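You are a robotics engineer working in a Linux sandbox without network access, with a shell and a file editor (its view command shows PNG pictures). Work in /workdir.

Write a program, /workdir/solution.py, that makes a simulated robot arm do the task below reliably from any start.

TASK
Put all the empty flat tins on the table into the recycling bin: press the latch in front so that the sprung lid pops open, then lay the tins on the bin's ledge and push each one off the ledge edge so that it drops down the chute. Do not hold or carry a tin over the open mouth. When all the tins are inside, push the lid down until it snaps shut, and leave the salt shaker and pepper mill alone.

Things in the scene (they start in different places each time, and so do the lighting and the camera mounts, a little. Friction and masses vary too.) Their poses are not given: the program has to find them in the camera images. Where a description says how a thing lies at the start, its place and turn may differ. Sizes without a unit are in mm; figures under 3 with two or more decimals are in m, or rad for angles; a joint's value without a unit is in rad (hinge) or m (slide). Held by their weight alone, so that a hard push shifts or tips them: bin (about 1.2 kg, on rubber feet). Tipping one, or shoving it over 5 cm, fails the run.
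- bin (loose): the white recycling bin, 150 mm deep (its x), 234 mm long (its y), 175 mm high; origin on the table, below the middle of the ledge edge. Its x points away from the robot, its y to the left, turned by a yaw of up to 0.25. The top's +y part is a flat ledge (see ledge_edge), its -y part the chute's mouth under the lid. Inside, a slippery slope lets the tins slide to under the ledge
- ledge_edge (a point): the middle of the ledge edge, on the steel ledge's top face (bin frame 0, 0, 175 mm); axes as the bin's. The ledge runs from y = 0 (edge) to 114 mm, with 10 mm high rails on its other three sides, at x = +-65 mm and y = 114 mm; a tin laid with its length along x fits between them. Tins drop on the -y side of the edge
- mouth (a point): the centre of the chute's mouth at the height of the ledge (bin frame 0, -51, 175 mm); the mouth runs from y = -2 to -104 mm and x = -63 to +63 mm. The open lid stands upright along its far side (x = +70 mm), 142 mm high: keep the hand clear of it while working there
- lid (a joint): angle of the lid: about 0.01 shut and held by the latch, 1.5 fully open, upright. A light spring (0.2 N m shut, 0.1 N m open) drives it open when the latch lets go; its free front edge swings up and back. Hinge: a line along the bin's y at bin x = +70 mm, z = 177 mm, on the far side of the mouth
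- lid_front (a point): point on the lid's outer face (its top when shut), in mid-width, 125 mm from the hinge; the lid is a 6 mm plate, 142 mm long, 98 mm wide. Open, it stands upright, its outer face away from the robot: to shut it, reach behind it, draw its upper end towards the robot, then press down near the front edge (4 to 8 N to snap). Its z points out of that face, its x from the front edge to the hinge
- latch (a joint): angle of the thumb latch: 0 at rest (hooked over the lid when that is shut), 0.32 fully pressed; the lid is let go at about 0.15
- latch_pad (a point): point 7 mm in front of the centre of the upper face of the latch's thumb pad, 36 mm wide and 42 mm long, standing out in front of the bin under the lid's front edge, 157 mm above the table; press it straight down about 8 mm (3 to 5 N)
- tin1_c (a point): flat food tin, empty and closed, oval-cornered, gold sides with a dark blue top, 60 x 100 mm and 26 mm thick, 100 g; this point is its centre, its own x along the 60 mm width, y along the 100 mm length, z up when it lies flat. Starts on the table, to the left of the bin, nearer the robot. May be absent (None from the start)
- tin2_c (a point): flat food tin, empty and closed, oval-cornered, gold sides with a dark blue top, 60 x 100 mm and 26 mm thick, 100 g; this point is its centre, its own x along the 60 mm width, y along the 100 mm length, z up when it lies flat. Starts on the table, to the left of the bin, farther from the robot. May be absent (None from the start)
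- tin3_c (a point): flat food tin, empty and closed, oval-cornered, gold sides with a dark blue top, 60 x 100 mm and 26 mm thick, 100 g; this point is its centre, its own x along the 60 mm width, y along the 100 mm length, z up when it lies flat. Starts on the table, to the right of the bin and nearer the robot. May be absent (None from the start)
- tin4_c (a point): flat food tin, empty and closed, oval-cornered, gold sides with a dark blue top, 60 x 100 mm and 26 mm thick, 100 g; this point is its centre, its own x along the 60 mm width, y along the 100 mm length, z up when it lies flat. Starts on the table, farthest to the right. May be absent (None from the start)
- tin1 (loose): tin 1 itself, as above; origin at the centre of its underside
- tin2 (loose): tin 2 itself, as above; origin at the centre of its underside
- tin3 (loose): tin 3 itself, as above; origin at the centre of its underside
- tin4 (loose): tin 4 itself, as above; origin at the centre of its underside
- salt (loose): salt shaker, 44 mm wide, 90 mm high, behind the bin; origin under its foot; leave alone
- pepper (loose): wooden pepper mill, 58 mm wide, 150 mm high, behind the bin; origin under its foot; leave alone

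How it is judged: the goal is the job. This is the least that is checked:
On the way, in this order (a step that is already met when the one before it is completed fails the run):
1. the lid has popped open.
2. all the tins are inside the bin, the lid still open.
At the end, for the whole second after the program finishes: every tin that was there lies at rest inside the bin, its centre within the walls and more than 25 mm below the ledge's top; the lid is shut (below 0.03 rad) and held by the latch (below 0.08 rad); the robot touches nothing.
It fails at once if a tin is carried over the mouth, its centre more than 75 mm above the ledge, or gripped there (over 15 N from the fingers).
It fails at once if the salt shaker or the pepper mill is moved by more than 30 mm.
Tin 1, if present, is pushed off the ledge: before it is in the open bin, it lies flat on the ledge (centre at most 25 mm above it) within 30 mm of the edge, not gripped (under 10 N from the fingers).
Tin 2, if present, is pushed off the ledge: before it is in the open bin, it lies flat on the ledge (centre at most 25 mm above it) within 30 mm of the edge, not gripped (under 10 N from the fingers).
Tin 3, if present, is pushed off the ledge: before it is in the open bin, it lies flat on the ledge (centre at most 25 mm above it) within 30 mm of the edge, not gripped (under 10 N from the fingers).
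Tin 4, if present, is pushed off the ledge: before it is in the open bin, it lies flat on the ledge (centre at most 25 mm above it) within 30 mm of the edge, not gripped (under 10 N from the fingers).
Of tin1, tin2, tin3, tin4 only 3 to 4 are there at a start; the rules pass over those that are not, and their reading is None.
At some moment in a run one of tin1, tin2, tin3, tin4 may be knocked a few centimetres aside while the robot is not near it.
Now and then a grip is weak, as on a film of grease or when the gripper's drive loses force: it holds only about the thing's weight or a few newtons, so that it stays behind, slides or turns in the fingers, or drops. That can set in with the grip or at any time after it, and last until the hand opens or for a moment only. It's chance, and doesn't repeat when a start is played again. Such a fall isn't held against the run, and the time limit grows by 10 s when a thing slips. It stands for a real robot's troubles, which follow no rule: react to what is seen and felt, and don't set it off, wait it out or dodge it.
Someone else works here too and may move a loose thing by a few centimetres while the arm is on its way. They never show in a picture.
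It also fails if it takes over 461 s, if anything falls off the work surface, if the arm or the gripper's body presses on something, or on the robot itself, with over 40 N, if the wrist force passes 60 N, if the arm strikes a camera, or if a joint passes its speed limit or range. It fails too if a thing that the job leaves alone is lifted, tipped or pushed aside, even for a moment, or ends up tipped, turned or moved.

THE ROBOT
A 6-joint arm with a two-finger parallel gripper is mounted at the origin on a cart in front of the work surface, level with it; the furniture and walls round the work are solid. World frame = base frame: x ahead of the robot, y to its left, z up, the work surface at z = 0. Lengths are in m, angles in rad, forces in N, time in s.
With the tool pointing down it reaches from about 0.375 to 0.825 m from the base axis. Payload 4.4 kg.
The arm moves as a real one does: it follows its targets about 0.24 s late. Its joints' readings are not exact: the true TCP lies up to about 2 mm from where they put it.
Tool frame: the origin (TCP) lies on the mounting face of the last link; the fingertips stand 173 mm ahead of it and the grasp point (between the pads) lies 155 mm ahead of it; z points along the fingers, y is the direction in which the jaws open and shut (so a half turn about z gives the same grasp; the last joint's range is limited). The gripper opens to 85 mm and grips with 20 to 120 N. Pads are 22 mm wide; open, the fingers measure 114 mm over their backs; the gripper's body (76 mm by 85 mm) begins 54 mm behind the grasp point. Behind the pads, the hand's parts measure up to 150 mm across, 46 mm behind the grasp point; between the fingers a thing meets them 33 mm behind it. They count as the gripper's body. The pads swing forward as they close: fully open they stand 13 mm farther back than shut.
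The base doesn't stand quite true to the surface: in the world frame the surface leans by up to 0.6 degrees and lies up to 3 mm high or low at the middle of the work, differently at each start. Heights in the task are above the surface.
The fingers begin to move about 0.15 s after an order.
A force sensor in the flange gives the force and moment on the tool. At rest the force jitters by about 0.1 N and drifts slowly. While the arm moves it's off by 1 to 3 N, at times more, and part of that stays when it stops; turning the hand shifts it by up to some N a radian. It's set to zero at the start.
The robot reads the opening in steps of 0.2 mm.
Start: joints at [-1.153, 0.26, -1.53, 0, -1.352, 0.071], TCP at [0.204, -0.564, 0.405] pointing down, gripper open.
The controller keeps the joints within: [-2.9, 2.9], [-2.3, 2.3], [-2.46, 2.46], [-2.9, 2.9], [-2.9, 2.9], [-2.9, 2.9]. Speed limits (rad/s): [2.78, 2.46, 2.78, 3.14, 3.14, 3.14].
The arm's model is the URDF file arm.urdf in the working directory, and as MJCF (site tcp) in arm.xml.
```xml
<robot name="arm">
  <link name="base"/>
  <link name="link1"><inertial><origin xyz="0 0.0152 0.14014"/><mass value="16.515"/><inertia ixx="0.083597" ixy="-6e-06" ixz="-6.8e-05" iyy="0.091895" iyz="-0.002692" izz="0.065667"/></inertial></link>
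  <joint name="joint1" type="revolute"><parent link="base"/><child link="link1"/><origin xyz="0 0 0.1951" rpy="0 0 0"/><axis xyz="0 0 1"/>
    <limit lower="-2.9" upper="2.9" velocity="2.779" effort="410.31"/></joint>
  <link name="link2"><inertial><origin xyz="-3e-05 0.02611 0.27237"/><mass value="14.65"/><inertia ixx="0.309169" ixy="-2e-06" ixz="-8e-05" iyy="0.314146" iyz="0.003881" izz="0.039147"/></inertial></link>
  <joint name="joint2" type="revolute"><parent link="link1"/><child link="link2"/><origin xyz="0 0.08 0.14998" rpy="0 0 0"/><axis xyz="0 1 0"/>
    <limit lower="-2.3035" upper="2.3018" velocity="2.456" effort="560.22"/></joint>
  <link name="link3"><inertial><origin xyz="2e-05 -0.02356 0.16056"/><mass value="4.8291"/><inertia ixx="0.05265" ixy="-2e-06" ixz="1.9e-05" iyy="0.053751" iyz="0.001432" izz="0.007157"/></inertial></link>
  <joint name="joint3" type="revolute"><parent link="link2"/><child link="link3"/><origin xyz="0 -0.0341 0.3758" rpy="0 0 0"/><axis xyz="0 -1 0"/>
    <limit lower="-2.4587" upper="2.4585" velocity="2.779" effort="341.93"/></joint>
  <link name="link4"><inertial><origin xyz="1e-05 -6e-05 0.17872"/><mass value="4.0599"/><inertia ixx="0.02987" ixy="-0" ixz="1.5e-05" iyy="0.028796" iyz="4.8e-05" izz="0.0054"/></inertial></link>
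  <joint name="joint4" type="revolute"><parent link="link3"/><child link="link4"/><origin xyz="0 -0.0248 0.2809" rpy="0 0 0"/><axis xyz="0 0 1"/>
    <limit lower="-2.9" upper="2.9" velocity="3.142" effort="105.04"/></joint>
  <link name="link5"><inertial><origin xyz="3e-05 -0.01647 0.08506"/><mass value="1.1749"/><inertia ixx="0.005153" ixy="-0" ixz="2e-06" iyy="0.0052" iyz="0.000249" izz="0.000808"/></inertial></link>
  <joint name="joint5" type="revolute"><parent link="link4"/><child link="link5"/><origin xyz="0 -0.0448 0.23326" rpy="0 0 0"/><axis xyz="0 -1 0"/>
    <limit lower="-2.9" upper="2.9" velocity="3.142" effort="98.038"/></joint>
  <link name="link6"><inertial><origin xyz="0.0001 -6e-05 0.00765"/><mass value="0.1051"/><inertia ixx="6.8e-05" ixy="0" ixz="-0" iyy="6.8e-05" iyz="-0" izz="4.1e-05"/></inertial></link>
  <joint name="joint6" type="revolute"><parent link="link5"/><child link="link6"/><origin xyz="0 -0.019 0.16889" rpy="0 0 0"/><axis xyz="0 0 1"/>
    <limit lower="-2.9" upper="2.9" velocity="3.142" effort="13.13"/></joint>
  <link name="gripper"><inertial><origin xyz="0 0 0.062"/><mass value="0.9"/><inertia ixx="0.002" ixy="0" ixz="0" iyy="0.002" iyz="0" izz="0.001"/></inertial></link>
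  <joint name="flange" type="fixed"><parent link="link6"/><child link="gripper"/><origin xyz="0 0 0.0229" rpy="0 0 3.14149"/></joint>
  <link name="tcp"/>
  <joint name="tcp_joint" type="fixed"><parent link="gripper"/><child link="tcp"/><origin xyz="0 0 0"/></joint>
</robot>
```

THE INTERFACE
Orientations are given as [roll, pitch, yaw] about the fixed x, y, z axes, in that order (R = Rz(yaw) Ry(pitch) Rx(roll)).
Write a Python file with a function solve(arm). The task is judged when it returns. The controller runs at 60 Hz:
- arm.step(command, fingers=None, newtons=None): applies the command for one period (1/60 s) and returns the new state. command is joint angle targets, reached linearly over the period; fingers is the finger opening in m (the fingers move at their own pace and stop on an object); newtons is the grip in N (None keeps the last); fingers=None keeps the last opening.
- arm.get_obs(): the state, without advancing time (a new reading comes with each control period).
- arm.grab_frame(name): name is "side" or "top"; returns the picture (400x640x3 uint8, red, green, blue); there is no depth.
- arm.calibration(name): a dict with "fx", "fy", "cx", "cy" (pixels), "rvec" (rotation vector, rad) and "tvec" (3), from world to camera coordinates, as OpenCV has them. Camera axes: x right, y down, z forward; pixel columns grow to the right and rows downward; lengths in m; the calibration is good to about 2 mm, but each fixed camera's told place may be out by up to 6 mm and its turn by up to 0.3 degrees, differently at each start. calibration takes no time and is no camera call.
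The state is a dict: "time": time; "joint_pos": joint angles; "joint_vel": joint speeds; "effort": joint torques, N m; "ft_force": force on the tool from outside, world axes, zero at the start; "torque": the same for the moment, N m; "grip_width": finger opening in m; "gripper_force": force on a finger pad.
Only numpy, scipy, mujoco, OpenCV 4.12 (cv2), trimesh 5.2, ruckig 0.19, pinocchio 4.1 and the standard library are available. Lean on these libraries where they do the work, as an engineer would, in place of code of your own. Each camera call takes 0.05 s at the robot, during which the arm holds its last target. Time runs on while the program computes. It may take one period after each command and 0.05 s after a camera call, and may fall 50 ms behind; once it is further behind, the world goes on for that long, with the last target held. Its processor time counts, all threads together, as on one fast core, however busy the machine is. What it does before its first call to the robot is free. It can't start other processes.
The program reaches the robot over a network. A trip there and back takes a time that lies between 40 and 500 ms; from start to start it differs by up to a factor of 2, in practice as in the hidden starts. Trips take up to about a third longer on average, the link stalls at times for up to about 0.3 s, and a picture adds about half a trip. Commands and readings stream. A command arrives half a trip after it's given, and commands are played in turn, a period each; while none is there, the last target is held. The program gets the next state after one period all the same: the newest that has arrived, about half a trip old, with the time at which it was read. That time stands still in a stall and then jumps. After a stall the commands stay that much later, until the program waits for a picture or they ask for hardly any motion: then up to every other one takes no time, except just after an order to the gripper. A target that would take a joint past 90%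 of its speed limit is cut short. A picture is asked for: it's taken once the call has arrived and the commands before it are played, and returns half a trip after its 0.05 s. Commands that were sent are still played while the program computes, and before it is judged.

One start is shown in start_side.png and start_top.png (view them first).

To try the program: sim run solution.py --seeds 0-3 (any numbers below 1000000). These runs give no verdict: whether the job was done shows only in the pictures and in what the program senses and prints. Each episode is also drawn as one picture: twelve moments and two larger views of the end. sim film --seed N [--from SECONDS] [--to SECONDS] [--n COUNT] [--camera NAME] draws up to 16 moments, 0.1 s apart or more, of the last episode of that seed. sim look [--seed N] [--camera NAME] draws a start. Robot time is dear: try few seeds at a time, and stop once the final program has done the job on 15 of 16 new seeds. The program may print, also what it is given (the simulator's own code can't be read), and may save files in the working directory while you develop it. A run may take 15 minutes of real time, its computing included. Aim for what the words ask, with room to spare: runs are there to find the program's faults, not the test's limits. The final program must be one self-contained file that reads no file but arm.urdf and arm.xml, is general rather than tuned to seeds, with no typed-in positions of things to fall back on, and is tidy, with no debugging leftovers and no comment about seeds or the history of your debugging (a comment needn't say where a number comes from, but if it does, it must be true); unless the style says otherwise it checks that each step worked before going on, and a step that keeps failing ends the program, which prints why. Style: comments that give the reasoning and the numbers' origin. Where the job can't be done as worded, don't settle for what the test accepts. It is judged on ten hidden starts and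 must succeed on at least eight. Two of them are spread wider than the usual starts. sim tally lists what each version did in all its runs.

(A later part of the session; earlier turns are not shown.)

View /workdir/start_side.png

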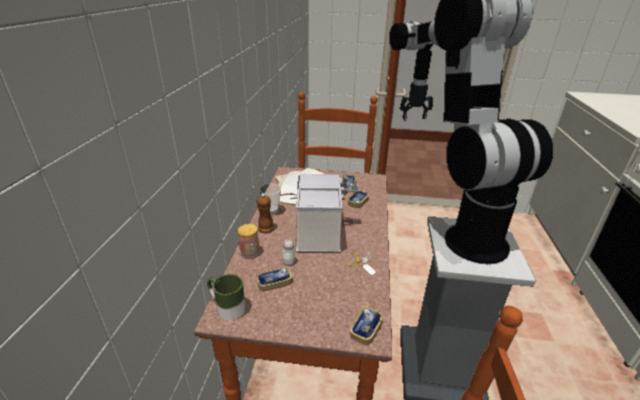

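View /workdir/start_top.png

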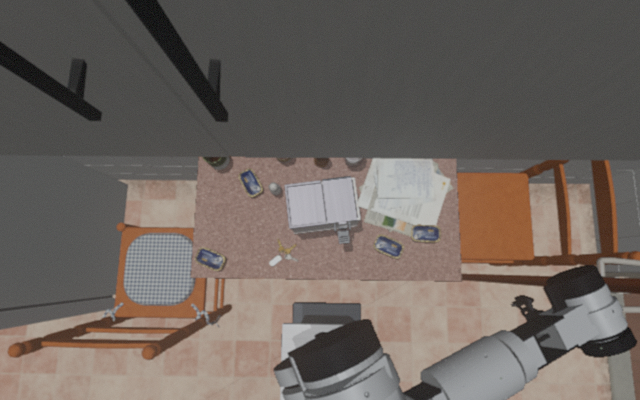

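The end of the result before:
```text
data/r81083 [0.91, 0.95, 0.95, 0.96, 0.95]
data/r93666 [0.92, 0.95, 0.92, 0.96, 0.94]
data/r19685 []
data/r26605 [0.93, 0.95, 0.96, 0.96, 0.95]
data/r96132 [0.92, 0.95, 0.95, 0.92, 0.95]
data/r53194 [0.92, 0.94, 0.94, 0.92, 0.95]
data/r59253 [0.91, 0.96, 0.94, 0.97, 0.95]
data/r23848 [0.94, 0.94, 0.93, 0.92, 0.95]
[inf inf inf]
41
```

```bash
cd /workdir && ls && wc -l solution.py && sim tally | tail -30
```

```bash
cd /workdir && sed -n 1,540p solution.py
```

```bash
cd /workdir && sed -n 540,1100p solution.py
```

```text
arm.urdf
arm.xml
base.py
cap.py
data
dev.py
dry.py
ed.py
ex1.py
ex2.py
fault.py
geo.py
lg.py
o0.txt
o1.txt
o4.txt
o5.txt
o8.txt
o9.txt
out.txt
pics
probe.py
show.py
solution.py
start_side.png
start_top.png
t1.py
t2.py
t3.py
t4.py
t5.py
t6.py
t7.py
t8.py
v.py
1084 solution.py
version 1, cap.py: 2 runs, on seeds 0-1; peak wrist force 0 N, highest fall 0 mm, largest shift of a thing to be left alone 0 mm
version 2, cap.py: 10 runs, on seeds 2-11; peak wrist force 0 N, highest fall 0 mm, largest shift of a thing to be left alone 0 mm
version 3, ex1.py: 1 runs, on seeds 0; peak wrist force 59 N, highest fall 0 mm, largest shift of a thing to be left alone 0 mm
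version 4, ex2.py: 1 runs, on seeds 0; peak wrist force 60 N, highest fall 0 mm, largest shift of a thing to be left alone 0 mm
version 5, ex2.py: 1 runs, on seeds 0; peak wrist force 34 N, highest fall 59 mm, largest shift of a thing to be left alone 0 mm
version 6, dev.py: 3 runs, on seeds 0,2,9; peak wrist force 32 N, highest fall 81 mm, largest shift of a thing to be left alone 0 mm
version 7, fault.py: 2 runs, on seeds 6,8; peak wrist force 24 N, highest fall 115 mm, largest shift of a thing to be left alone 0 mm
version 8, fault.py: 1 runs, on seeds 5; peak wrist force 21 N, highest fall 197 mm, largest shift of a thing to be left alone 0 mm
version 9, fault.py: 1 runs, on seeds 5; peak wrist force 24 N, highest fall 197 mm, largest shift of a thing to be left alone 0 mm
version 10, probe.py: 1 runs, on seeds 3; peak wrist force 24 N, highest fall 0 mm, largest shift of a thing to be left alone 0 mm
version 11, fault.py: 2 runs, on seeds 8,10; peak wrist force 22 N, highest fall 78 mm, largest shift of a thing to be left alone 0 mm
The program as it stands hasn't run.
```

```text
"""Put the flat tins into the recycling bin.

The hand first shows itself to the cameras, to take out their mounting error. It then presses the
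latch and works in rounds: look at the table, carry one tin to the ledge, push it down the chute.
Every round starts from new pictures, so a tin that was knocked, missed or dropped is simply found
again. When none is left the lid is drawn down and snapped shut.

Units are m, rad, N and s. A "pose" is (x, y, yaw) on the table. The hand's position is that of
its fingertips when shut. Sizes come from the task's text unless marked "measured", which means
read from camera pictures or force readings in trials.
"""
from dataclasses import dataclass
from functools import cache
from itertools import product

import cv2
import mujoco
import numpy as np
import ruckig
from scipy.optimize import least_squares
from scipy.spatial import cKDTree
from scipy.spatial.transform import Rotation

DT = 1 / 60
UP = np.array([0.0, 0.0, 1.0])

# The hand.
TIP = 0.173           # flange to shut fingertips
OPEN = 0.085
PAD = 0.011           # half a pad's width
FINGER = 0.0145       # a finger's thickness: (114 - 85) / 2 mm
GRIP = 22             # ample for a 1 N tin; the closing pads press it down about as hard (measured)

# A tin's (length, width, height) as it rests: flat, on its long side, on its end.
FLAT, ON_SIDE, ON_END = (0.100, 0.060, 0.026), (0.100, 0.026, 0.060), (0.060, 0.026, 0.100)

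# The bin, in its own frame.
LEDGE = 0.175
MOUTH_HALF = 0.063
LID_Y = -0.051        # middle of mouth, lid and latch
HINGE_X, HINGE_Z = 0.070, 0.177
LATCH_X = -0.129      # measured: the pad runs from x = -101 to -143 mm
LATCH_STOP = 0.147    # measured: fingertip height with the latch fully pressed
LID_STOP = 0.182      # measured: fingertip height with the lid fully pressed
BIN_BOXES = [         # solid parts as (low corner, high corner); outer sizes measured
    ((-0.076, -0.114, 0.0), (0.076, 0.123, LEDGE)),        # body
    ((-0.076, 0.0, LEDGE), (-0.065, 0.123, 0.185)),        # rails
    ((0.065, 0.0, LEDGE), (0.076, 0.123, 0.185)),
    ((-0.076, 0.114, LEDGE), (0.076, 0.123, 0.185)),
    ((-0.104, -0.080, 0.138), (-0.070, -0.022, 0.205)),    # latch: bracket and hook
    ((-0.144, -0.070, 0.145), (-0.100, -0.032, 0.160)),    # latch: pad
    ((0.052, -0.102, LEDGE), (0.078, 0.0, 0.330))]         # open lid

# How the work is done.
HIGH = 0.350          # the empty hand travels above the open lid
CARRY = 0.232         # a held tin clears the latch, its centre still under 75 mm above the ledge
GRASP = 0.004         # on a 60 mm tin the pads then end about 9 mm above the table
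LAY_Y = 0.040         # the laid tin is 10 mm inside the edge, with room for the fingers behind it
CLIMB = 0.005         # a push rises by this much, or the fingers' backs can wedge onto the tin
APPROACH = 0.12       # a leaning hand comes and goes this far along its own axis
NEAR_X = 0.36         # tins are kept 60 mm inside the table's front edge (measured: x = 0.30)
WALL_X = 0.81         # measured: the table ends at the wall, x = 0.82
PARK = np.array([0.19, -0.45, HIGH])   # the arm hides no part of the table from here
TRIES = 4             # for the latch and for the lid
SPARE_ROUNDS = 8      # rounds that may pass without a tin going in


class Failure(Exception):
    """The job cannot go on."""


class Setback(Exception):
    """This attempt did not work; look again and retry."""


# ---------------------------------------------------------------------------------- geometry

def rot_z(angle):
    c, s = np.cos(angle), np.sin(angle)
    return np.array([[c, -s, 0], [s, c, 0], [0, 0, 1]])


def down(yaw):
    """Hand pointing down, the jaws closing across the direction yaw."""
    return rot_z(yaw) @ np.diag([1.0, -1.0, -1.0])


def lean(heading, angle):
    """Turn that swings downward fingers by angle towards the direction heading."""
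    return Rotation.from_rotvec(angle * np.array([np.sin(heading), -np.cos(heading), 0])).as_matrix()


def half_turn(angle, near=0.0):
    """Tins and hand are the same after half a turn: the equivalent angle closest to near."""
    return near + (angle - near + np.pi / 2) % np.pi - np.pi / 2


def to_world(pose, points):
    return np.asarray(points) @ rot_z(pose[2]).T + [pose[0], pose[1], 0]


def to_local(pose, points):
    return (np.asarray(points) - [pose[0], pose[1], 0]) @ rot_z(pose[2])


def grid(xs, ys, zs):
    return np.stack(np.meshgrid(xs, ys, zs, indexing="ij"), -1)


def corners(pose, low, high):
    return to_world(pose, list(product(*zip(low, high))))


def outline(half_x, half_y, z):
    """Points round a rectangle with oval corners."""
    angles = np.linspace(0, 2 * np.pi, 48, endpoint=False)
    rays = np.c_[np.cos(angles), np.sin(angles)]
    unit = rays / (rays ** 4).sum(1, keepdims=True) ** 0.25
    return np.c_[unit * [half_x, half_y], np.full(len(angles), z)]


@dataclass(eq=False)
class Tin:
    pose: np.ndarray      # its x runs along the tin's length
    size: tuple = FLAT
    base: float = 0.0     # height of what it rests on

    @property
    def centre(self):
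        return np.r_[self.pose[:2], self.base]

    def matches(self, other):
        """Whether two sightings agree well enough for the same grasp."""
        return (other is not None and np.linalg.norm(self.centre - other.centre) < 0.005
                and abs(half_turn(self.pose[2] - other.pose[2])) < 0.1)

    def box(self):
        length, width, height = self.size
        return self.pose, (-length / 2, -width / 2, self.base), (length / 2, width / 2, self.base + height)

    def rim(self, margin=0.0):
        length, width, height = self.size
        return to_world(self.pose, outline(length / 2 + margin, width / 2 + margin, self.base + height))


# ------------------------------------------------------------------------------------ motion

def timed(start, goal, speed, acceleration):
    """A straight, jerk-limited move, one sample per control period."""
    n = len(start)
    job, path = ruckig.InputParameter(n), ruckig.Trajectory(n)
    job.current_position, job.target_position = list(start), list(goal)
    job.max_velocity, job.max_acceleration = [speed] * n, [acceleration] * n
    job.max_jerk = [6 * acceleration] * n
    job.synchronization = ruckig.Synchronization.Phase
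    ruckig.Ruckig(n).calculate(job, path)
    times = np.minimum(np.arange(DT, path.duration + 2 * DT, DT), path.duration)
    return [np.array(path.at_time(t)[0]) for t in times]


class Robot:
    def __init__(self, arm):
        self.model = mujoco.MjModel.from_xml_path("arm.xml")
        self.data = mujoco.MjData(self.model)
        self.arm = arm
        self.obs = arm.get_obs()
        self.q = np.array(self.obs["joint_pos"])    # the last target sent

    def fk(self, q):
        self.data.qpos[:] = q
        mujoco.mj_kinematics(self.model, self.data)
        rot = self.data.site_xmat[0].reshape(3, 3).copy()
        return self.data.site_xpos[0] + TIP * rot[:, 2], rot

    def ik(self, pos, rot, seed=None):
        """Joint angles by Newton's method, or None if out of reach. The default seed is elbow up."""
        if seed is None:
            bearing = np.arctan2(pos[1], pos[0])
            twist = (bearing - np.arctan2(rot[1, 0], rot[0, 0]) + np.pi) % (2 * np.pi) - np.pi
            seed = [bearing, 0.2, -1.7, 0, -1.3, twist]
        q = np.array(seed)
        for _ in range(40):
            p, r = self.fk(q)
            error = np.r_[pos - p, Rotation.from_matrix(rot @ r.T).as_rotvec()]
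            if np.abs(error).max() < 1e-6:
                return q if np.all(np.abs(q) < self.model.jnt_range[:, 1] - 0.03) else None
            axes = self.data.xaxis
            change = np.linalg.solve(np.vstack([np.cross(axes, p - self.data.xanchor).T, axes.T]), error)
            q += change / max(1, np.abs(change).max() / 0.3)
        return None

    def spheres(self, q):
        """Centres and radii of spheres that cover the arm from elbow to flange (radii measured)."""
        self.fk(q)
        (elbow, forearm, wrist, flange), axes = self.data.xanchor[2:], self.data.xaxis
        rods = [(elbow, forearm, 0.10), (forearm, wrist, 0.07), (wrist, flange, 0.045),
                (wrist - 0.10 * axes[4], wrist + 0.02 * axes[4], 0.06)]     # the last is the wrist's motor
        return (np.concatenate([np.linspace(a, b, 8) for a, b, _ in rods]),
                np.repeat([radius for _, _, radius in rods], 8))

    def target(self):
        return self.fk(self.q)

    def measured(self):
        return self.fk(self.obs["joint_pos"])

    def send(self, q, fingers=None):
        if q is None:
            raise Failure("a move leads out of the arm's reach")
        self.q = q
        self.obs = self.arm.step(q, fingers=fingers, newtons=None if fingers is None else GRIP)

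    def settle(self):
        """Wait until the readings, which come late, show the arm at its target."""
        for _ in range(round(2.5 / DT)):
            self.send(self.q)
            if np.abs(self.obs["joint_pos"] - self.q).max() < 1e-3:
                return

    def order_fingers(self, opening):
        self.send(self.q, fingers=opening)

    def await_fingers(self, opening):
        """Wait until the fingers reach the opening or stand still on something; return their gap."""
        history = []
        for _ in range(round(3 / DT)):
            self.send(self.q)
            now, gap = self.obs["time"], self.obs["grip_width"]
            history.append((now, gap))
            recent = [g for t, g in history if t > now - 0.25]
            blocked = self.obs["gripper_force"] > 1 and len(recent) > 8 and np.ptp(recent) < 5e-4
            if abs(gap - opening) < 0.0015 or (blocked and gap > opening):
                break
        return self.obs["grip_width"]

    def swing(self, pos, rot):
        """Move in joint space, at under half the joints' speed limits."""
        goal = self.ik(pos, rot)
        if goal is None:
            raise Failure(f"{np.round(pos, 3)} is out of the arm's reach")
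        for q in timed(self.q, goal, 1.2, 2.5):
            self.send(q)

    def follow(self, path, length, speed):
        """Move along path(u) -> (position, rotation), u from 0 to 1."""
        length = max(length, 1e-6)
        for (done,) in timed([0], [length], speed, 0.7):
            self.send(self.ik(*path(done / length), self.q))

    def line(self, pos, rot=None, speed=0.3):
        p0, r0 = self.target()
        turn = Rotation.from_matrix((r0 if rot is None else rot) @ r0.T).as_rotvec()
        self.follow(lambda u: (p0 + u * (pos - p0), Rotation.from_rotvec(u * turn).as_matrix() @ r0),
                    max(np.linalg.norm(pos - p0), 0.25 * np.linalg.norm(turn)), speed)

    def rise(self, z):
        pos = self.target()[0]
        if pos[2] < z - 1e-4:
            self.line(np.r_[pos[:2], z])

    def travel(self, pos, rot):
        """Up, across above everything, and down to pos."""

        def overhead(p):    # at that height the arm reaches 0.8 m at most
            return np.r_[p[:2] * min(1, 0.78 / np.hypot(*p[:2])), HIGH]

        self.line(overhead(self.target()[0]))
        self.swing(overhead(pos), rot)
        self.line(pos)

    def creep(self, goal, speed, limit, recoil=0.008, fingers=None, check=None):
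        """Move slowly towards goal. On contact back off and return where it was; else return None.

        Contact is a force above limit against the motion, or a clearly larger one from any side.
        Rigid contact builds 12 N/mm at the ledge and up to 50 N/mm nearer the base, and about
        0.7 s passes from contact to reaction (both measured), so speeds are a few mm/s wherever
        such contact can occur. fingers is an opening to order on contact; check is called each period.
        """
        self.settle()
        readings = []
        for _ in range(10):     # the sensor's offset changes with every move, so take it anew
            self.send(self.q)
            readings.append(self.obs["ft_force"])
        offset = np.mean(readings, 0)
        start, rot = self.target()
        length = np.linalg.norm(goal - start)
        way = (goal - start) / length
        done, stale, overtime = 0.0, 0, 0.0
        while overtime < 1.5:
            if stale < 3:       # never advance blind while the link stalls
                done = min(length, done + speed * DT)
            before = self.obs["time"]
            self.send(self.ik(start + done * way, rot, self.q))
            stale = stale + 1 if self.obs["time"] == before else 0
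            if check:
                check()
            here = self.measured()[0]
            force = self.obs["ft_force"] - offset
            if -force @ way > limit or np.linalg.norm(force) > limit + 8:
                for along in np.linspace(done, (here - start) @ way - recoil, 8)[1:]:
                    self.send(self.ik(start + along * way, rot, self.q), fingers)
                    fingers = None
                return here
            if done == length:
                overtime += DT
                if (goal - here) @ way < 0.001:
                    break
        return None


# ------------------------------------------------------------------------------------ vision

class Camera:
    def __init__(self, calibration):
        self.focal = np.array([calibration["fx"], calibration["fy"]])
        self.centre = np.array([calibration["cx"], calibration["cy"]])
        self.rot = Rotation.from_rotvec(np.ravel(calibration["rvec"])).as_matrix()
        self.pos = -self.rot.T @ np.ravel(calibration["tvec"])

    def project(self, points):
        p = (points - self.pos) @ self.rot.T
        return p[..., :2] / p[..., 2:] * self.focal + self.centre

    def on_plane(self, pixel, z):
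        ray = np.r_[(pixel - self.centre) / self.focal, 1] @ self.rot
        return self.pos + ray * (z - self.pos[2]) / ray[2]

    def sample(self, image, points):
        """The image's values at a 2-D array of world points."""
        return cv2.remap(image, self.project(points).astype("f4"), None, cv2.INTER_LINEAR)

    def covers(self, image, points):
        """Mask of the pixels that the convex hull of the points covers."""
        hull = cv2.convexHull(np.round(self.project(points)).astype(np.int32))
        return cv2.fillConvexPoly(np.zeros(image.shape[:2], "u1"), hull, 1) > 0

    def correct(self, points, pixels):
        """Shift and turn the camera so that the points fall on the pixels."""
        pos, rot = self.pos, self.rot

        def misfit(x):
            # x counts spreads of about half the stated bounds (6 mm, 0.3 degrees), and is itself
            # penalised; a sighting is taken to be good to 0.4 pixels.
            self.pos = pos + 0.0035 * x[:3]
            self.rot = Rotation.from_rotvec(0.003 * x[3:]).as_matrix() @ rot
            return np.r_[(self.project(points) - pixels).ravel() / 0.4, x]

        misfit(least_squares(misfit, np.zeros(6), loss="soft_l1", f_scale=2).x)


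def blueness(image):
    """High on a tin's top, low on its rim. Divided by brightness, so that shadows matter little."""
    return (image[..., 2] - (image[..., 0] + image[..., 1]) / 2) / (image.sum(-1) + 30)


def goldness(image):
    """High on a tin's sides and underside, about zero on the reddish table and on the bin."""
    red, green, blue = image.transpose(2, 0, 1)
    return (green - blue - np.abs(red - green) / 2) / (image.sum(-1) + 30)


def blobs(mask, min_area):
    _, _, stats, centres = cv2.connectedComponentsWithStats(mask.astype("u1"))
    return centres[1:][stats[1:, cv2.CC_STAT_AREA] >= min_area]


def disc(diameter):
    return cv2.getStructuringElement(cv2.MORPH_ELLIPSE, (diameter, diameter))


def find_fingers(camera, image, pos, rot):
    """A point on the shut fingers and the pixel where it is seen, or None.

    From the side they are a bright bar, 15 by 37.5 mm, set in black (measured). Only pixels
    inside the hand's outline are compared, so the background does not matter.
    """
    res, reach = 0.0005, 40     # search 20 mm each way
    face = PAD * np.sign((camera.pos - pos) @ rot[:, 0])
    across, along = np.arange(-40, 41), np.arange(-104, -9)
    y, z = np.meshgrid(np.abs(across) * res, along * res, indexing="ij")
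    bar = cv2.GaussianBlur(((y < 0.0075) & (z > -0.0375)).astype("f4"), (0, 0), 0.002 / res)
    inside = ((y < 0.0115) | (z < -0.040)).astype("f4")
    ys, zs = (np.arange(i[0] - reach, i[-1] + reach + 1) * res for i in (across, along))
    view = camera.sample(image[..., 2].copy(), pos + grid([face], ys, zs)[0] @ rot.T)
    score = np.nan_to_num(cv2.matchTemplate(view, bar, cv2.TM_CCOEFF_NORMED, mask=inside))
    if score.max() < 0.82:      # measured: over 0.9 when right, under 0.76 when wrong
        return None
    shift = (np.array(np.unravel_index(score.argmax(), score.shape)) - reach) * res
    root = pos + rot @ [face, 0, -0.0375]
    return root, camera.project(root + rot[:, 1:] @ shift)


def view_limit(camera, image, z):
    """The x beyond which the wall cabinet hides height z: the one edge that runs the table's length."""
    xs = np.arange(0.55, WALL_X, 0.002)
    view = camera.sample(image, grid(xs, np.arange(-0.4, 0.4, 0.005), [z])[:, :, 0])
    return xs[2 + np.percentile(np.abs(view[4:] - view[:-4]).sum(-1), 35, axis=1).argmax()]


def find_bin(camera, image):
    """The bin's pose: where the outlines of its top and of the latch pad lie best on colour edges."""
    lines = [  # (x0, y0, x1, y1), measured in pictures rectified to the height of the rails
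        [(-0.073, -0.112, -0.073, 0.122), (0.073, 0, 0.073, 0.122), (-0.142, -0.069, -0.142, -0.033)],
        [(-0.073, 0.122, 0.073, 0.122), (-0.073, -0.112, 0.073, -0.112),
         (-0.142, -0.069, -0.103, -0.069), (-0.142, -0.033, -0.103, -0.033)],
        [(-0.065, -0.001, 0.065, -0.001)]]      # steps across x; steps across y; the ledge's edge
    limit = view_limit(camera, image, 0.18) - 0.006
    chance = 6                  # measured: about how well the best wrong place scores

    def search(centre, reach, yaws, res):
        low, high = np.round(np.array([(-0.146, -0.116), (0.078, 0.126)]) / res).astype(int)
        stencils = np.zeros((3, *(high - low)), "f4")
        for stencil, group in zip(stencils, lines):
            for i0, j0, i1, j1 in np.round(np.array(group) / res).astype(int) - np.tile(low, 2):
                stencil[i0:i1 + 1, j0:j1 + 1] = 1
        n, gap = np.round(np.array(reach) / res).astype(int), round(0.003 / res)
        plane = grid(*(np.arange(a, b) * res for a, b in zip(low - n, high + n)), [0.18])[:, :, 0]
        found = []
        for yaw in yaws:
            points = to_world((*centre, yaw), plane)
            view = camera.sample(image, points)
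            near, far, right, left = (np.roll(view, way * gap, axis) for axis in (0, 1) for way in (1, -1))
            # The ledge's edge is a step when the lid is open, but a dark line when it is shut.
            edges = np.abs(near - far), np.abs(right - left), np.abs(right - view) + np.abs(left - view)
            # The root keeps one strong edge from outvoting a whole outline; what is hidden is neutral.
            votes = [np.where(points[..., 0] < limit, np.sqrt(edge @ np.ones(3, "f4")), chance) for edge in edges]
            score = sum(cv2.matchTemplate(vote, stencil, cv2.TM_CCORR) for vote, stencil in zip(votes, stencils))
            shift = (np.unravel_index(score.argmax(), score.shape) - n) * res
            found.append((score.max() / stencils.sum(), *to_world((*centre, yaw), [*shift, 0])[:2], yaw))
        return np.array(max(found))

    # First everywhere that the arm can reach, then finely round the best place.
    rough = search((0.6, 0), (0.225, 0.4), np.arange(-0.48, 0.49, 0.04), 0.003)
    fine = search(rough[1:3], (0.006, 0.006), rough[3] + np.arange(-0.04, 0.041, 0.008), 0.001)
    if fine[0] < 7:             # measured: about 9 to 12 on a bin in full view
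        raise Failure("the bin is not to be seen")
    return fine[1:]


def bin_shift(camera, before, after, pose):
    """How many pixels the bin's left wall, which the hand leaves in view, moved between pictures."""
    def edges(image):
        log = np.log(image + 10)
        slope = np.abs(cv2.Sobel(log, -1, 1, 0)) + np.abs(cv2.Sobel(log, -1, 0, 1))
        return np.minimum(slope.mean(-1), 1)    # capped, or hard shadows would lead the match

    wall = [(-0.073, 0.12, 0.005), (0.073, 0.12, 0.005), (0.073, 0.12, 0.18), (-0.073, 0.12, 0.18)]
    polygon = np.round(camera.project(to_world(pose, wall))).astype(np.int32)
    mask = cv2.polylines(np.zeros(before.shape[:2], "u1"), [polygon], True, 1, 7)
    x, y, w, h = cv2.boundingRect(mask)
    reach = 25                  # pixels, about 75 mm
    score = cv2.matchTemplate(edges(after)[y - reach:y + h + reach, x - reach:x + w + reach],
                              edges(before)[y:y + h, x:x + w], cv2.TM_CCOEFF_NORMED,
                              mask=mask[y:y + h, x:x + w].astype("f4"))
    return np.linalg.norm(np.array(np.unravel_index(np.nan_to_num(score).argmax(), score.shape)) - reach)


def fit_outline(camera, feature, centre, inner, outer):
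    """The pose near centre at which feature drops most from inner to outer, and the drops there.

    Pixels that are NaN count as hidden. If under a third of the outline shows, the drops are zero.
    """
    both = np.r_[inner, outer]
    pose = np.r_[centre[:2], 0]
    steps = np.arange(-5, 6)
    for size, turns in ((0.005, np.arange(0, np.pi, 0.1)), (0.001, steps * 0.02)):
        poses = pose + grid(steps * size, steps * size, turns).reshape(-1, 3)
        xy = (poses[:, :1] + 1j * poses[:, 1:2]) + np.exp(1j * poses[:, 2:]) * (both[:, 0] + 1j * both[:, 1])
        values = camera.sample(feature, np.stack(np.broadcast_arrays(xy.real, xy.imag, both[:, 2]), -1))
        drops = values[:, :len(inner)] - values[:, len(inner):]
        best = np.nansum(drops, 1).argmax()
        pose = poses[best]
    shown = drops[best][~np.isnan(drops[best])]
    return pose, shown if len(shown) >= len(inner) / 3 else np.zeros(1)


def fit_blue_tin(camera, image, centre, base):
    """A tin lying top up near centre, or None. The blue ends about 5 mm inside the rim (measured)."""
    z = base + FLAT[2]
    pose, drops = fit_outline(camera, blueness(image), centre,
                              outline(0.041, 0.020, z), outline(0.050, 0.029, z))
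    # Measured on tins: mean over 0.15, all but a fifth over 0.10. About half of that is asked.
    return Tin(pose, FLAT, base) if drops.mean() > 0.08 and np.percentile(drops, 35) > 0.05 else None


def fit_gold_tin(camera, image, centre, base):
    """A tin near centre that has fallen on its top, side or end, or None."""
    gold, fits = goldness(image), []
    for size in (FLAT, ON_SIDE, ON_END):
        x, y, z = size[0] / 2, size[1] / 2, base + size[2]
        here = camera.on_plane(camera.project(centre), z)
        pose, drops = fit_outline(camera, gold, here,
                                  outline(x - 0.004, y - 0.004, z), outline(x + 0.005, y + 0.005, z))
        fits.append((drops.mean(), Tin(pose, size, base)))
    contrast, tin = max(fits, key=lambda fit: fit[0])
    return tin if contrast > 0.045 else None


def find_tins(camera, image, first_image, bin_pose):
    """The tins on the table and on the ledge. Those seen down the chute are left out."""
    # All tins start top up. Gold therefore counts only where the picture has changed, which
    # leaves out brass keys and the like; the opening removes the thin rims of upright tins.
    fallen = (goldness(image) > 0.06) & (np.abs(image - first_image).max(-1) > 12)
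    fallen = cv2.morphologyEx(fallen.astype("u1"), cv2.MORPH_OPEN, disc(5))
    table_view = image.copy()       # the bin and its latch can hide part of a tin on the table
    for box in BIN_BOXES[:-1]:
        table_view[camera.covers(image, corners(bin_pose, *box))] = np.nan
    tins = []
    for fit, mask in ((fit_blue_tin, blueness(image) > 0.06), (fit_gold_tin, fallen)):
        for pixel in blobs(mask, 30):       # a whole tin covers about 450 pixels
            x, y, _ = to_local(bin_pose, camera.on_plane(pixel, LEDGE + FLAT[2]))
            on_bin = abs(x) < 0.073 and -0.112 < y < 0.122
            base = LEDGE if on_bin else 0.0
            centre = camera.on_plane(pixel, base + FLAT[2])
            in_reach = centre[0] > 0.25 and np.hypot(*centre[:2]) < 0.83
            known = any(np.linalg.norm(centre[:2] - tin.pose[:2]) < 0.045 for tin in tins)
            if in_reach and not known and not (on_bin and y < 0):
                tin = fit(camera, image if on_bin else table_view, centre, base)
                if tin:
                    # Of its two equal yaws take the one that asks least of the arm's last joint.
                    tin.pose[2] = half_turn(tin.pose[2], (np.arctan2(centre[1], centre[0]) + bin_pose[2]) / 2)
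                    tins.append(tin)
    return tins


def find_clutter(cameras, images, bin_pose, tins):
    """Where things stand beside and behind the bin, and where papers lie: (x, y) points 5 mm apart.

    A place above the table is empty if either camera sees bare table through it. What neither
    camera shows to be empty counts as taken.
    """
    cells = grid(np.arange(bin_pose[0] - 0.04, 0.85, 0.005), np.arange(-0.36, 0.55, 0.005), [0.0])[:, :, 0]
    strip = grid(np.arange(NEAR_X, bin_pose[0], 0.01), np.arange(-0.3, 0.3, 0.01), [0.0])[:, :, 0]
    over_bin = cameras["top"].covers(images["top"], corners(bin_pose, BIN_BOXES[0][0], BIN_BOXES[3][1]))
    blocked = {}
    for name, camera in cameras.items():
        smooth = cv2.GaussianBlur(images[name], (0, 0), 0.8)
        hue = smooth / (smooth.sum(-1, keepdims=True) + 1)
        other = np.linalg.norm(hue - np.median(camera.sample(hue, strip), (0, 1)), axis=-1) > 0.04
        if name == "top":
```

```text
        if name == "top":
            # Bright patches wider than the 58 mm pepper mill or a mug are low piles of paper.
            bright = smooth.sum(-1) > np.median(camera.sample(smooth, strip).sum(-1))
            paper = cv2.morphologyEx((other & bright & ~over_bin).astype("u1"),
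                                     cv2.MORPH_OPEN, disc(29))
            paper = cv2.dilate(paper, disc(41)) * other     # with corners and darker sheets, 70 mm round
            other &= paper == 0
            for tin in tins:
                other &= ~camera.covers(smooth, tin.rim(0.008))
        blocked[name] = other.astype("f4")
    # The bin hides itself and a strip along its sides too narrow to hold a whole shaker.
    over_bin = cv2.dilate(over_bin.astype("u1"), disc(5))
    beside_bin = to_local(bin_pose, cells)[..., 0] < 0.085
    taken = np.zeros(cells.shape[:2], bool)
    for z in (0.04, 0.06, 0.08):    # between the tins' tops and the salt shaker's
        points = cells + z * UP
        layer = np.all([camera.sample(blocked[name], points) > 0.5 for name, camera in cameras.items()], 0)
        layer &= ~(beside_bin & (cameras["top"].sample(over_bin, points) > 0))
        taken |= cv2.morphologyEx(layer.astype("u1"), cv2.MORPH_OPEN, disc(3)) > 0
    table = grid(np.arange(NEAR_X, WALL_X, 0.005), np.arange(-0.45, 0.45, 0.005), [0.0])[:, :, 0]
    return cells[taken][:, :2], table[cameras["top"].sample(paper, table) > 0][:, :2]


# ---------------------------------------------------------------------------------- planning

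def pad_setback(opening):
    """How far the fingertips stand behind their shut position: 13 mm when open, along an arc."""
    return 0.013 * (opening / OPEN) ** 2.7


@cache
def hand_points(opening):
    """Points on the hand's surface, in its own frame (the linkage's outline is measured)."""
    half, back = opening / 2, pad_setback(opening)
    fingers = grid([-PAD, 0, PAD], [half, half + FINGER], -back - np.linspace(0, 0.037, 4)).reshape(-1, 3)
    links = np.linspace((0.015, half + 0.032, -0.039 - back), (0.015, 0.064 + half / 6, -0.085 - 2 * back), 6)
    palm = grid([0.02], [0, 0.02], [-0.052]).reshape(-1, 3)
    parts = np.concatenate([np.r_[fingers, links, palm] * [sx, sy, 1] for sx in (-1, 1) for sy in (-1, 1)])
    angles = np.linspace(0, 2 * np.pi, 12, endpoint=False)
    body = [(0.043 * np.cos(a), 0.043 * np.sin(a), -z) for a in angles for z in np.arange(0.072, 0.34, 0.04)]
    return np.unique(np.r_[parts, body], axis=0)


def box_distance(points, pose, low, high):
    """Each point's distance from a box, negative inside."""
    local = to_local(pose, points)
    outside = np.maximum(low - local, local - high)
    return np.linalg.norm(np.maximum(outside, 0), axis=-1) + np.minimum(outside.max(-1), 0)


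class Obstacles:
    """Everything but the tin that is being worked on."""
    MARGIN = 0.006      # 3 mm allowed for what calibration leaves, 3 mm for the slow arm's wander
    AMPLE = 0.025       # more room than this is no better

    def __init__(self, robot, bin_pose, boxes, clutter, papers):
        self.robot, self.bin_pose = robot, bin_pose
        self.boxes = [(bin_pose, *box) for box in BIN_BOXES] + boxes
        self.clutter, self.papers = cKDTree(clutter), cKDTree(papers)

    def clearance(self, points):
        """The least distance from any of the points to an obstacle."""
        points = points.reshape(-1, 3)
        room = min(box_distance(points, *box).min() for box in self.boxes)
        low = points[points[:, 2] < 0.17]   # nothing there is much taller than the 150 mm pepper mill
        if len(low):                        # seen less exactly, and not to be touched: 5 mm extra
            room = min(room, self.clutter.query(low[:, :2], distance_upper_bound=0.05)[0].min() - 0.005)
        return room

    def sweep(self, opening, rot, start, end, samples=8):
        """Clearance of hand and arm along a straight move; negative if it is out of reach."""
        room = self.clearance(np.linspace(start, end, samples)[:, None] + hand_points(opening) @ rot.T)
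        for pos in (start, end) if room > 0 else ():
            q = self.robot.ik(pos, rot)
            if q is None or not 0.4 < -q[4] < 2.2:      # the wrist neither straight nor folded
                return -1.0
            centres, radii = self.robot.spheres(q)      # the wrist's motor can come near the open lid
            room = min(room, WALL_X - (centres[:, 0] + radii).max(),
                       *((box_distance(centres, *box) - radii).min() for box in self.boxes))
        return room


@dataclass
class Grasp:
    shift: float        # along the tin, from its centre
    opening: float
    height: float       # of the hand above what the tin rests on
    room: float = 0.0

    def place(self, tin):
        return to_world(tin.pose, [self.shift, 0, tin.base + self.height])


def plan_grasp(tin, obstacles):
    """The best grasp from above across the tin's width; its room says whether it will do."""
    height = GRASP + (0.006 if tin.base else 0)     # on the ledge the pads must pass over the rails
    rot, options = down(tin.pose[2]), []
    for shift, opening in product((0, -0.012, 0.012, -0.024, 0.024), (OPEN, 0.076)):
        grasp = Grasp(shift, opening, height)
        pos = grasp.place(tin)
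        grasp.room = obstacles.sweep(opening, rot, pos, pos + 0.2 * UP, 5)
        if grasp.room > Obstacles.AMPLE:
            return grasp
        options.append(grasp)
    return max(options, key=lambda g: (g.room > Obstacles.MARGIN, g.room - 0.1 * abs(g.shift) + 0.2 * g.opening))


def plan_nudge(tin, obstacles):
    """A push with shut fingers that frees a hemmed-in tin, or topples one that stands.

    Returns (start, end, rotation of the hand) or None.
    """
    flat = tin.size == FLAT
    z = tin.base + (0.012 if flat else tin.size[2] - 0.018)
    # A tin follows best when pushed square on a face; next on its end at a slant, then
    # along or away from the bin.
    headings = [(0.0, tin.pose[2] + k * np.pi / 2) for k in (range(4) if flat else (1, 3))]
    if flat:
        headings += [(0.005, tin.pose[2] + end + slant) for end in (0, np.pi) for slant in (-0.45, 0.45)]
        headings += [(0.01, obstacles.bin_pose[2] + k * np.pi / 4) for k in range(2, 7)]
    pushes = []
    for (cost, heading), distance in product(headings, (0.04, 0.07, 0.10, 0.14) if flat else (0.045,)):
        # A flat tin tends to fall a little short of the fingers' travel.
        travel = (distance - 0.01 if flat else distance + tin.size[2] / 2) * rot_z(heading)[:, 0]
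        moved = Tin(tin.pose + travel, FLAT, tin.base)
        # It must not end up close to the table's front edge or ends (measured: |y| over 0.45).
        on_table = (moved.pose[0] >= min(NEAR_X, tin.pose[0]) - 0.015
                    and abs(moved.pose[1]) <= max(0.38, abs(tin.pose[1])))
        into_papers = travel[0] > -0.02 and obstacles.papers.query(moved.rim()[:, :2])[0].min() < 0.005
        swept = np.linspace(travel / 6, travel, 6)[:, None] + tin.rim()
        if on_table and not into_papers and obstacles.clearance(swept) > -0.003:
            room = min(plan_grasp(moved, obstacles).room, Obstacles.AMPLE)
            if room > 2 * Obstacles.MARGIN:     # frees it, even if it strays a little
                pushes.append((cost - room + 0.05 * distance, heading, distance))
            elif distance > 0.06 or not flat:   # only a step on the way: the longer the better
                pushes.append((1 + cost - room - 0.2 * distance, heading, distance))
    # Ways to hold the hand, the upright and centred ones first: pushing off centre turns the tin.
    holds = sorted((angle + 25 * abs(aside), angle, obstacles.bin_pose[2] + k * np.pi / 4, aside, turn)
                   for angle in (0, 0.2, 0.4, 0.6, 0.8) for k in range(8 if angle else 1)
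                   for aside in (0, -0.018, 0.018, -0.03, 0.03) for turn in (0, np.pi / 2))
    bearing = np.arctan2(tin.pose[1], tin.pose[0])
    for _, heading, distance in sorted(pushes):
        frame = (*tin.pose[:2], heading)
        rim = to_local(frame, tin.rim())
        for _, angle, towards, aside, turn in holds:
            rot = lean(towards, angle) @ down(half_turn(heading + turn, bearing))
            height = z + 0.008 * np.hypot(*rot[:2, 2])      # a leaning fingertip dips at one edge
            touch = rim[np.abs(rim[:, 1] - aside) < FINGER, 0].min() - FINGER
            overhang = 0.014 * max(0, -rot[:, 2] @ rot_z(heading)[:, 0])    # when leaning over the tin
            start = to_world(frame, [touch - overhang - 0.010, aside, height])
            end = to_world(frame, [touch - overhang + distance, aside, height + CLIMB])
            moves = [(start, end)]
            for pos in (start, end):
                back = pos - APPROACH * rot[:, 2]
                moves += [(pos, back), (back, np.r_[back[:2], HIGH])]
            hand = hand_points(0) @ rot.T
            if (obstacles.clearance(start + hand) > Obstacles.MARGIN
                    and box_distance(start + hand, *tin.box()).min() > 0.003
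                    and all(obstacles.sweep(0, rot, a, b, 6) > Obstacles.MARGIN for a, b in moves)):
                return start, end, rot
    return None


def plan_lookout(robot, camera, tin, obstacles, opening, hover, rot):
    """The place closest to hover from which the arm leaves the tin in the camera's view, or None."""
    rays = tin.rim(0.005)[::4] - camera.pos
    rays /= np.linalg.norm(rays, axis=1, keepdims=True)
    hand = hand_points(opening) @ rot.T
    room = min(obstacles.clearance(hover + hand), Obstacles.AMPLE)  # the way in is to be no tighter
    offsets = [distance * rot_z(k * np.pi / 6)[:, 0] + lift * UP
               for distance, lift, k in product((0.06, 0.08, 0.10, 0.13, 0.16), (0.01, 0.07, 0.17), range(12))]
    for offset in sorted(offsets, key=np.linalg.norm):
        pos = hover + offset
        q = robot.ik(pos, rot)
        if q is None or not 0.3 < pos[0] < 0.7:     # over the table, well short of the wall
            continue
        centres, radii = robot.spheres(q)
        centres, radii = np.r_[centres, pos + hand], np.r_[radii, np.full(len(hand), 0.008)]
        in_view = np.all(np.linalg.norm(np.cross((centres - camera.pos)[:, None], rays), axis=-1).T > radii)
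        if (in_view and obstacles.sweep(opening, rot, pos, hover) > room - 0.002
                and obstacles.sweep(opening, rot, pos, np.r_[pos[:2], HIGH]) > Obstacles.AMPLE):
            return pos
    return None


# ----------------------------------------------------------------------------------- the job

class Job:
    def __init__(self, arm):
        self.robot = Robot(arm)
        self.cameras = {name: Camera(arm.calibration(name)) for name in ("top", "side")}
        self.level = 0.0        # the table's height at the bin, known once the latch has been felt
        self.first = None       # pictures of the scene as it started
        self.images = None      # pictures in which the bin was last located
        self.bin = None
        self.tins, self.clutter, self.papers = [], None, None
        self.felt = []          # boxes for low things that only the fingers have found
        self.shut_lid = None    # what lid_colours() gives for the shut lid
        self.missed = None      # the last tin that a close look did not find in its place
        self.pushed = 0

    def say(self, text):
        print(f"{self.robot.obs['time']:6.1f} s  {text}")

    def at_bin(self, x, y, z):
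        return to_world(self.bin, [x, y, z + self.level])

    # Looking

    def picture(self, name):
        self.robot.settle()
        return self.robot.arm.grab_frame(name).astype("f4")

    def pictures(self):
        return {name: self.picture(name) for name in self.cameras}

    def park(self):
        self.robot.travel(PARK, down(np.arctan2(PARK[1], PARK[0])))

    def calibrate(self):
        """Correct the cameras by the fingers. As told they can be 13 mm out at the table, and the
        open jaws have only 12 mm to spare on each side of a tin."""
        self.robot.order_fingers(0)
        sightings = {name: [] for name in self.cameras}
        # Three places along the table, the fingers' bright side turned up to light and cameras.
        for y, tilt, names in ((-0.22, 0.96, ("top", "side")), (0.03, 0.96, ("top", "side")),
                               (0.26, 1.45, ("top",))):
            self.robot.swing(np.array([0.43, y, 0.30]), lean(np.pi / 2, tilt) @ down(np.pi / 2))
            for name in names:
                image = self.picture(name)
                seen = find_fingers(self.cameras[name], image, *self.robot.measured())
                if seen:
                    sightings[name].append(seen)
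        for name, seen in sightings.items():    # a camera that saw nothing stays as told; touch guards the rest
            if seen:
                self.cameras[name].correct(*map(np.array, zip(*seen)))
            self.say(f"{name} camera: fingers seen {len(seen)} times")
        self.robot.swing(np.array([0.43, 0.03, HIGH]), down(0))

    def locate_bin(self, images):
        self.images = images
        self.bin = find_bin(self.cameras["top"], images["top"])

    def interpret(self, images):
        self.locate_bin(images)
        self.tins = find_tins(self.cameras["top"], images["top"], self.first["top"], self.bin)
        self.clutter, self.papers = find_clutter(self.cameras, images, self.bin, self.tins)

    def survey(self):
        self.park()
        self.interpret(self.pictures())

    def bin_moved(self, side_image=None):
        """Whether the bin has left the place where it was located; two pixels are about 6 mm."""
        image = self.picture("side") if side_image is None else side_image
        return bin_shift(self.cameras["side"], self.images["side"], image, self.bin) >= 2

    def lid_colours(self):
        lid = to_world(self.bin, grid(np.linspace(-0.05, 0.05, 12), np.linspace(-0.088, -0.016, 10), [0.181]))
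        return np.array([camera.sample(self.images[name], lid[:, :, 0]) for name, camera in self.cameras.items()])

    def lid_is_open(self):
        """Compared with the start, does either camera see something else where the lid was?"""
        change = np.abs(self.lid_colours() / self.shut_lid - 1).max(-1).mean((1, 2))
        return change.max() > 0.06      # measured: about 0.01 when shut, 0.2 or more when open

    def mouth_is_blocked(self):
        """From the side, does a tin hide the top 20 mm of the chute's far wall?"""
        wall = to_world(self.bin, grid(np.linspace(-0.045, 0.045, 20), [-0.104], np.linspace(0.155, 0.17, 4)))
        colours = self.cameras["side"].sample(self.images["side"], wall[:, 0] + self.level * UP)
        return np.mean((goldness(colours) > 0.1) | (blueness(colours) > 0.1)) > 0.4

    # The lid

    def press_latch(self):
        robot = self.robot
        robot.order_fingers(0)
        robot.travel(self.at_bin(LATCH_X, LID_Y, 0.22), down(self.bin[2]))
        if self.bin_moved():
            raise Setback("the bin was moved")
        robot.line(self.at_bin(LATCH_X, LID_Y, 0.166), speed=0.1)
        # The latch takes up to 5 N, so 7.5 N means its end stop. That also tells the table's height.
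        stop = robot.creep(self.at_bin(LATCH_X, LID_Y, LATCH_STOP - 0.009), 0.0025, 7.5)
        if stop is None or abs(stop[2] - LATCH_STOP) > 0.009:
            raise Setback("the latch was not felt where it should be")
        self.level = stop[2] - LATCH_STOP

    def shut_the_lid(self):
        robot, yaw = self.robot, self.bin[2]

        def on_lid(angle):
            # The fingertips' near edge rides on the outer face, 112 mm from the hinge. The hand
            # leans outward while the lid is up, to keep the wrist from the wall and within reach.
            x = HINGE_X - 0.112 * np.cos(angle) + 0.004 * np.sin(angle) + PAD
            z = HINGE_Z + 0.112 * np.sin(angle) + 0.004 * np.cos(angle)
            return self.at_bin(x, LID_Y, z), lean(yaw, 0.09 * angle ** 2) @ down(yaw)

        behind, nearly_shut = 1.62, 0.14    # lid angles; the first is 13 mm behind the open lid
        start, rot = on_lid(behind)
        robot.order_fingers(0)
        robot.travel(np.r_[start[:2], HIGH], rot)
        if self.bin_moved():
            raise Setback("the bin was moved")
        robot.line(start, speed=0.1)
        robot.follow(lambda u: on_lid(behind + u * (nearly_shut - behind)), 0.112 * (behind - nearly_shut), 0.05)
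        # Snapping takes up to 9 N at this lever, so 14 N means that the lid lies on the rim.
        goal = np.r_[robot.target()[0][:2], LID_STOP + self.level - 0.007]
        if robot.creep(goal, 0.002, 14) is None:
            raise Setback("the lid was not felt")

    def set_lid(self, action, want_open):
        """Repeat action until the cameras, with the hand well away, show the lid as wanted."""
        word = "open" if want_open else "shut"
        for _ in range(TRIES):
            try:
                action()
            except Setback as why:
                self.say(why)
            self.survey()
            if self.lid_is_open() == want_open:
                self.say(f"the lid is {word}")
                return
        raise Failure(f"the lid is not {word} after {TRIES} tries")

    # The tins

    def obstacles(self, tin):
        boxes = [other.box() for other in self.tins if other is not tin] + self.felt
        return Obstacles(self.robot, self.bin, boxes, self.clutter, self.papers)

    def note_touch(self, tin):
        """A fingertip came down on something beside the tin. If that was over papers, remember it.

        Loose sheets and the solid pile behind them look alike, so only touch finds the pile's
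        front. It lies between the tin and the far side of the fingers, and is about as high as a tin.
        """
        pos, rot = self.robot.measured()
        hand = hand_points(OPEN if self.robot.obs["grip_width"] > 0.01 else 0)
        tips = pos + hand[hand[:, 2] > -0.02] @ rot.T
        far = tips[tips[:, 0].argmax()]
        if np.any(np.linalg.norm(self.papers - far[:2], axis=1) < 0.01):
            front = max(far[0] - 0.02, tin.rim()[:, 0].max() + 0.004)
            self.felt.append(((front, far[1], 0), (0, -0.12, 0), (0.2, 0.12, 0.03)))

    def on_ledge(self, tin):
        """A tin's x, y and yaw in the bin's frame."""
        return *to_local(self.bin, tin.centre)[:2], half_turn(tin.pose[2] - self.bin[2])

    def ready_to_push(self, tin):
        """Flat on the ledge, and so placed that it will pass through the mouth."""
        reach = np.abs(to_local(self.bin, tin.rim())[:, 0]).max()
        return tin.base > 0 and tin.size == FLAT and reach < MOUTH_HALF - 0.002 and abs(self.on_ledge(tin)[2]) < 0.4

    def pick(self, tin, grasp):
        """Grip the tin and lift it."""
        robot, top = self.robot, self.cameras["top"]
        rot = down(tin.pose[2])
        robot.order_fingers(grasp.opening)
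        hover = grasp.place(tin) + (0.04 + self.level) * UP
        # Take a last look from close by, since things get moved meanwhile. If such a look failed
        # although the tin has not moved since, the view was at fault, and touch alone must do.
        lookout = None
        if not tin.base and not tin.matches(self.missed):
            lookout = plan_lookout(robot, top, tin, self.obstacles(tin), grasp.opening, hover, rot)
        robot.travel(hover if lookout is None else lookout, rot)
        if lookout is not None:
            if not any(map(tin.matches, find_tins(top, self.picture("top"), self.first["top"], self.bin))):
                self.missed = tin
                raise Setback("the tin was moved")
            robot.line(hover, speed=0.2)
        # Creep from 7 mm above where a fingertip could land on the tin: the table may lean that much.
        goal = grasp.place(tin) + self.level * UP
        robot.line(np.r_[goal[:2], tin.base + self.level + FLAT[2] - pad_setback(grasp.opening) + 0.007], speed=0.1)
        if robot.creep(goal, 0.002, 4) is not None:
            self.note_touch(tin)
            raise Setback("a finger met something on the way down")
        robot.order_fingers(0)
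        gap = robot.await_fingers(0)
        if abs(gap - FLAT[1]) > 0.005:
            self.let_go(grasp.opening)
            raise Setback(f"the jaws stopped at {gap * 1000:.0f} mm, not on the tin's width")
        if grasp.room < Obstacles.AMPLE:    # a brisk start pulls the hand about 6 mm sideways (measured)
            robot.line(goal + 0.02 * UP, speed=0.03)
        robot.rise(CARRY + self.level)

    def let_go(self, opening=OPEN):
        self.robot.order_fingers(opening)
        self.robot.await_fingers(opening)

    def check_held(self):
        if self.robot.obs["grip_width"] < FLAT[1] - 0.01:
            raise Setback("the tin slipped from the fingers")

    def carry(self, shift):
        """Bring the held tin over the ledge from the front, so that it never passes over the mouth."""
        robot = self.robot
        for _ in range(TRIES):
            rot = down(self.bin[2])
            front = max(-0.18, NEAR_X - self.bin[0])     # a tin that falls here misses the latch
            x, y, _ = to_local(self.bin, robot.target()[0])
            if y < 0 and x > front:
                robot.line(self.at_bin(front, max(y, -0.22), CARRY))
            self.check_held()
            robot.line(self.at_bin(front, 0.06, CARRY), rot)
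            moved = self.bin_moved()
            self.check_held()
            if moved:
                self.say("the bin was moved")
                self.locate_bin(self.pictures())    # from here the top camera sees all of it
                continue
            robot.line(self.at_bin(shift, 0.06, CARRY))
            if not self.bin_moved():
                self.check_held()
                return
        raise Failure("the bin will not stay in one place")

    def lay(self, shift):
        """Lower the tin until it is felt to touch, and let go."""
        robot = self.robot
        robot.line(self.at_bin(shift, LAY_Y, CARRY - 0.008), speed=0.1)
        # A tin that has turned in the fingers touches early but gives way. One that has slid down
        # or out does not give, so the hand goes slowly from just above a lying tin's top.
        for z, speed in ((LEDGE + FLAT[2] + 0.003, 0.015), (LEDGE + GRASP - 0.008, 0.003)):
            if robot.creep(self.at_bin(shift, LAY_Y, z), speed, 4, recoil=0.001, fingers=OPEN,
                           check=self.check_held) is not None:
                break
        self.let_go()

    def confirm_laid(self):
        """With the hand raised and shut, check from the side that the tin lies ready; return it."""
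        self.robot.line(self.at_bin(0, LAY_Y, CARRY))
        self.robot.order_fingers(0)
        self.robot.line(self.at_bin(0, LAY_Y, 0.27))
        image = self.picture("side")
        expected = self.at_bin(0, LAY_Y, LEDGE)
        tin = fit_blue_tin(self.cameras["side"], image, expected, expected[2])
        # Looking along the ledge at a slant, this camera puts a tin 4 to 11 mm too near (measured).
        if (tin is None or not self.ready_to_push(tin) or abs(self.on_ledge(tin)[1] - 0.007 - LAY_Y) > 0.010
                or self.bin_moved(image)):
            raise Setback("the tin is not seen lying square on the ledge")
        # The jaws fixed its y better than this camera can tell it.
        return Tin(np.r_[self.at_bin(self.on_ledge(tin)[0], LAY_Y, 0)[:2], self.bin[2]], FLAT, LEDGE)

    def push(self, tin, just_seen):
        """Push the tin off the ledge's edge with the back of the shut fingers."""
        robot, rot = self.robot, down(self.bin[2])
        x = self.on_ledge(tin)[0]
        y = to_local(self.bin, tin.rim())[:, 1].max() + FINGER + 0.013
        z = LEDGE + 0.013       # above the 10 mm rails, below the tin's top
        robot.order_fingers(0)
        if just_seen:
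            robot.line(self.at_bin(x, y, CARRY), rot)
            robot.await_fingers(0)
            robot.line(self.at_bin(x, y, z), speed=0.08)
        else:
            robot.travel(self.at_bin(x, y, CARRY), rot)
            if self.bin_moved():
                raise Setback("the bin was moved")
            robot.line(self.at_bin(x, y, LEDGE + FLAT[2] + 0.004), speed=0.08)
            if robot.creep(self.at_bin(x, y, z), 0.003, 4) is not None:
                raise Setback("the fingers met something behind the tin")
        # A tin slides at about 1 N; by its mass and size the bin would tip at about 7 N.
        # The push ends with the fingers' face at the edge, well after the tin has toppled in.
        if robot.creep(self.at_bin(x, FINGER, z + CLIMB), 0.025, 5) is not None:
            raise Setback("the tin stuck on the ledge")
        self.pushed += 1

    def nudge(self, tin, start, end, rot):
        """Make a push from plan_nudge. The next survey shows what it achieved."""
        robot = self.robot
        start, end = start + self.level * UP, end + self.level * UP
        robot.order_fingers(0)
        # The hand crosses the table upright, because a leaning one dips during a swing.
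        upright, above = down(np.arctan2(rot[1, 0], rot[0, 0])), start - APPROACH * rot[:, 2]
        robot.travel(np.r_[above[:2], HIGH], upright)
        robot.line(robot.target()[0], rot)
        robot.line(above)
        robot.line(start + 0.020 * rot[:, 2] / rot[2, 2], speed=0.2)     # just above a tin's height
        if robot.creep(start, 0.0025, 4) is None:
            robot.creep(end, 0.02, 6)
        else:
            self.say("the fingers met something on the way down")
            self.note_touch(tin)
        for distance, speed in ((0.02, 0.03), (APPROACH - 0.02, 0.2)):
            robot.line(robot.target()[0] - distance * rot[:, 2], speed=speed)
        robot.rise(HIGH)
        robot.line(robot.target()[0], upright)

    def work_on_a_tin(self):
        """One round. The ledge is cleared first; otherwise the tin with most room goes first."""
        tins = [tin for tin in self.tins if tin.base] or self.tins
        if self.ready_to_push(tins[0]):
            self.push(tins[0], just_seen=False)
            return
        grasps = [(plan_grasp(tin, self.obstacles(tin)), tin) for tin in tins if tin.size == FLAT]
        grasps = [(grasp, tin) for grasp, tin in grasps if grasp.room > Obstacles.MARGIN]
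        if grasps:
            grasp, tin = max(grasps, key=lambda pair: pair[0].room)
            self.pick(tin, grasp)
            self.carry(grasp.shift)
            self.lay(grasp.shift)
            self.push(self.confirm_laid(), just_seen=True)
            return
        for tin in tins:
            plan = plan_nudge(tin, self.obstacles(tin))
            if plan:
                self.say("no room to grip a tin as it lies: pushing it clear")
                self.nudge(tin, *plan)
                return
        raise Failure("a tin lies where it can be neither gripped nor pushed clear")

    def run(self):
        self.park()
        self.first = self.pictures()
        self.calibrate()
        self.interpret(self.first)
        self.shut_lid = self.lid_colours()
        total = len(self.tins)
        self.say(f"bin at {np.round(self.bin, 3)}, {total} tins")
        self.set_lid(self.press_latch, want_open=True)
        for _ in range(total + SPARE_ROUNDS):
            if not self.tins:
                break
            try:
                self.work_on_a_tin()
            except Setback as why:
                self.say(why)
            self.survey()
            if self.mouth_is_blocked():
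                raise Failure("a tin is stuck in the mouth")
            self.say(f"tins left: {len(self.tins)}")
        if self.tins:
            raise Failure(f"{len(self.tins)} tins are still outside after {SPARE_ROUNDS} extra rounds")
        if self.pushed < total:
            self.say(f"only {self.pushed} of {total} tins were pushed in, but no other is to be seen")
        self.set_lid(self.shut_the_lid, want_open=False)


def solve(arm):
    job = Job(arm)
    try:
        job.run()
        job.say("done")
    except Failure as why:
        job.say(f"giving up: {why}")
```

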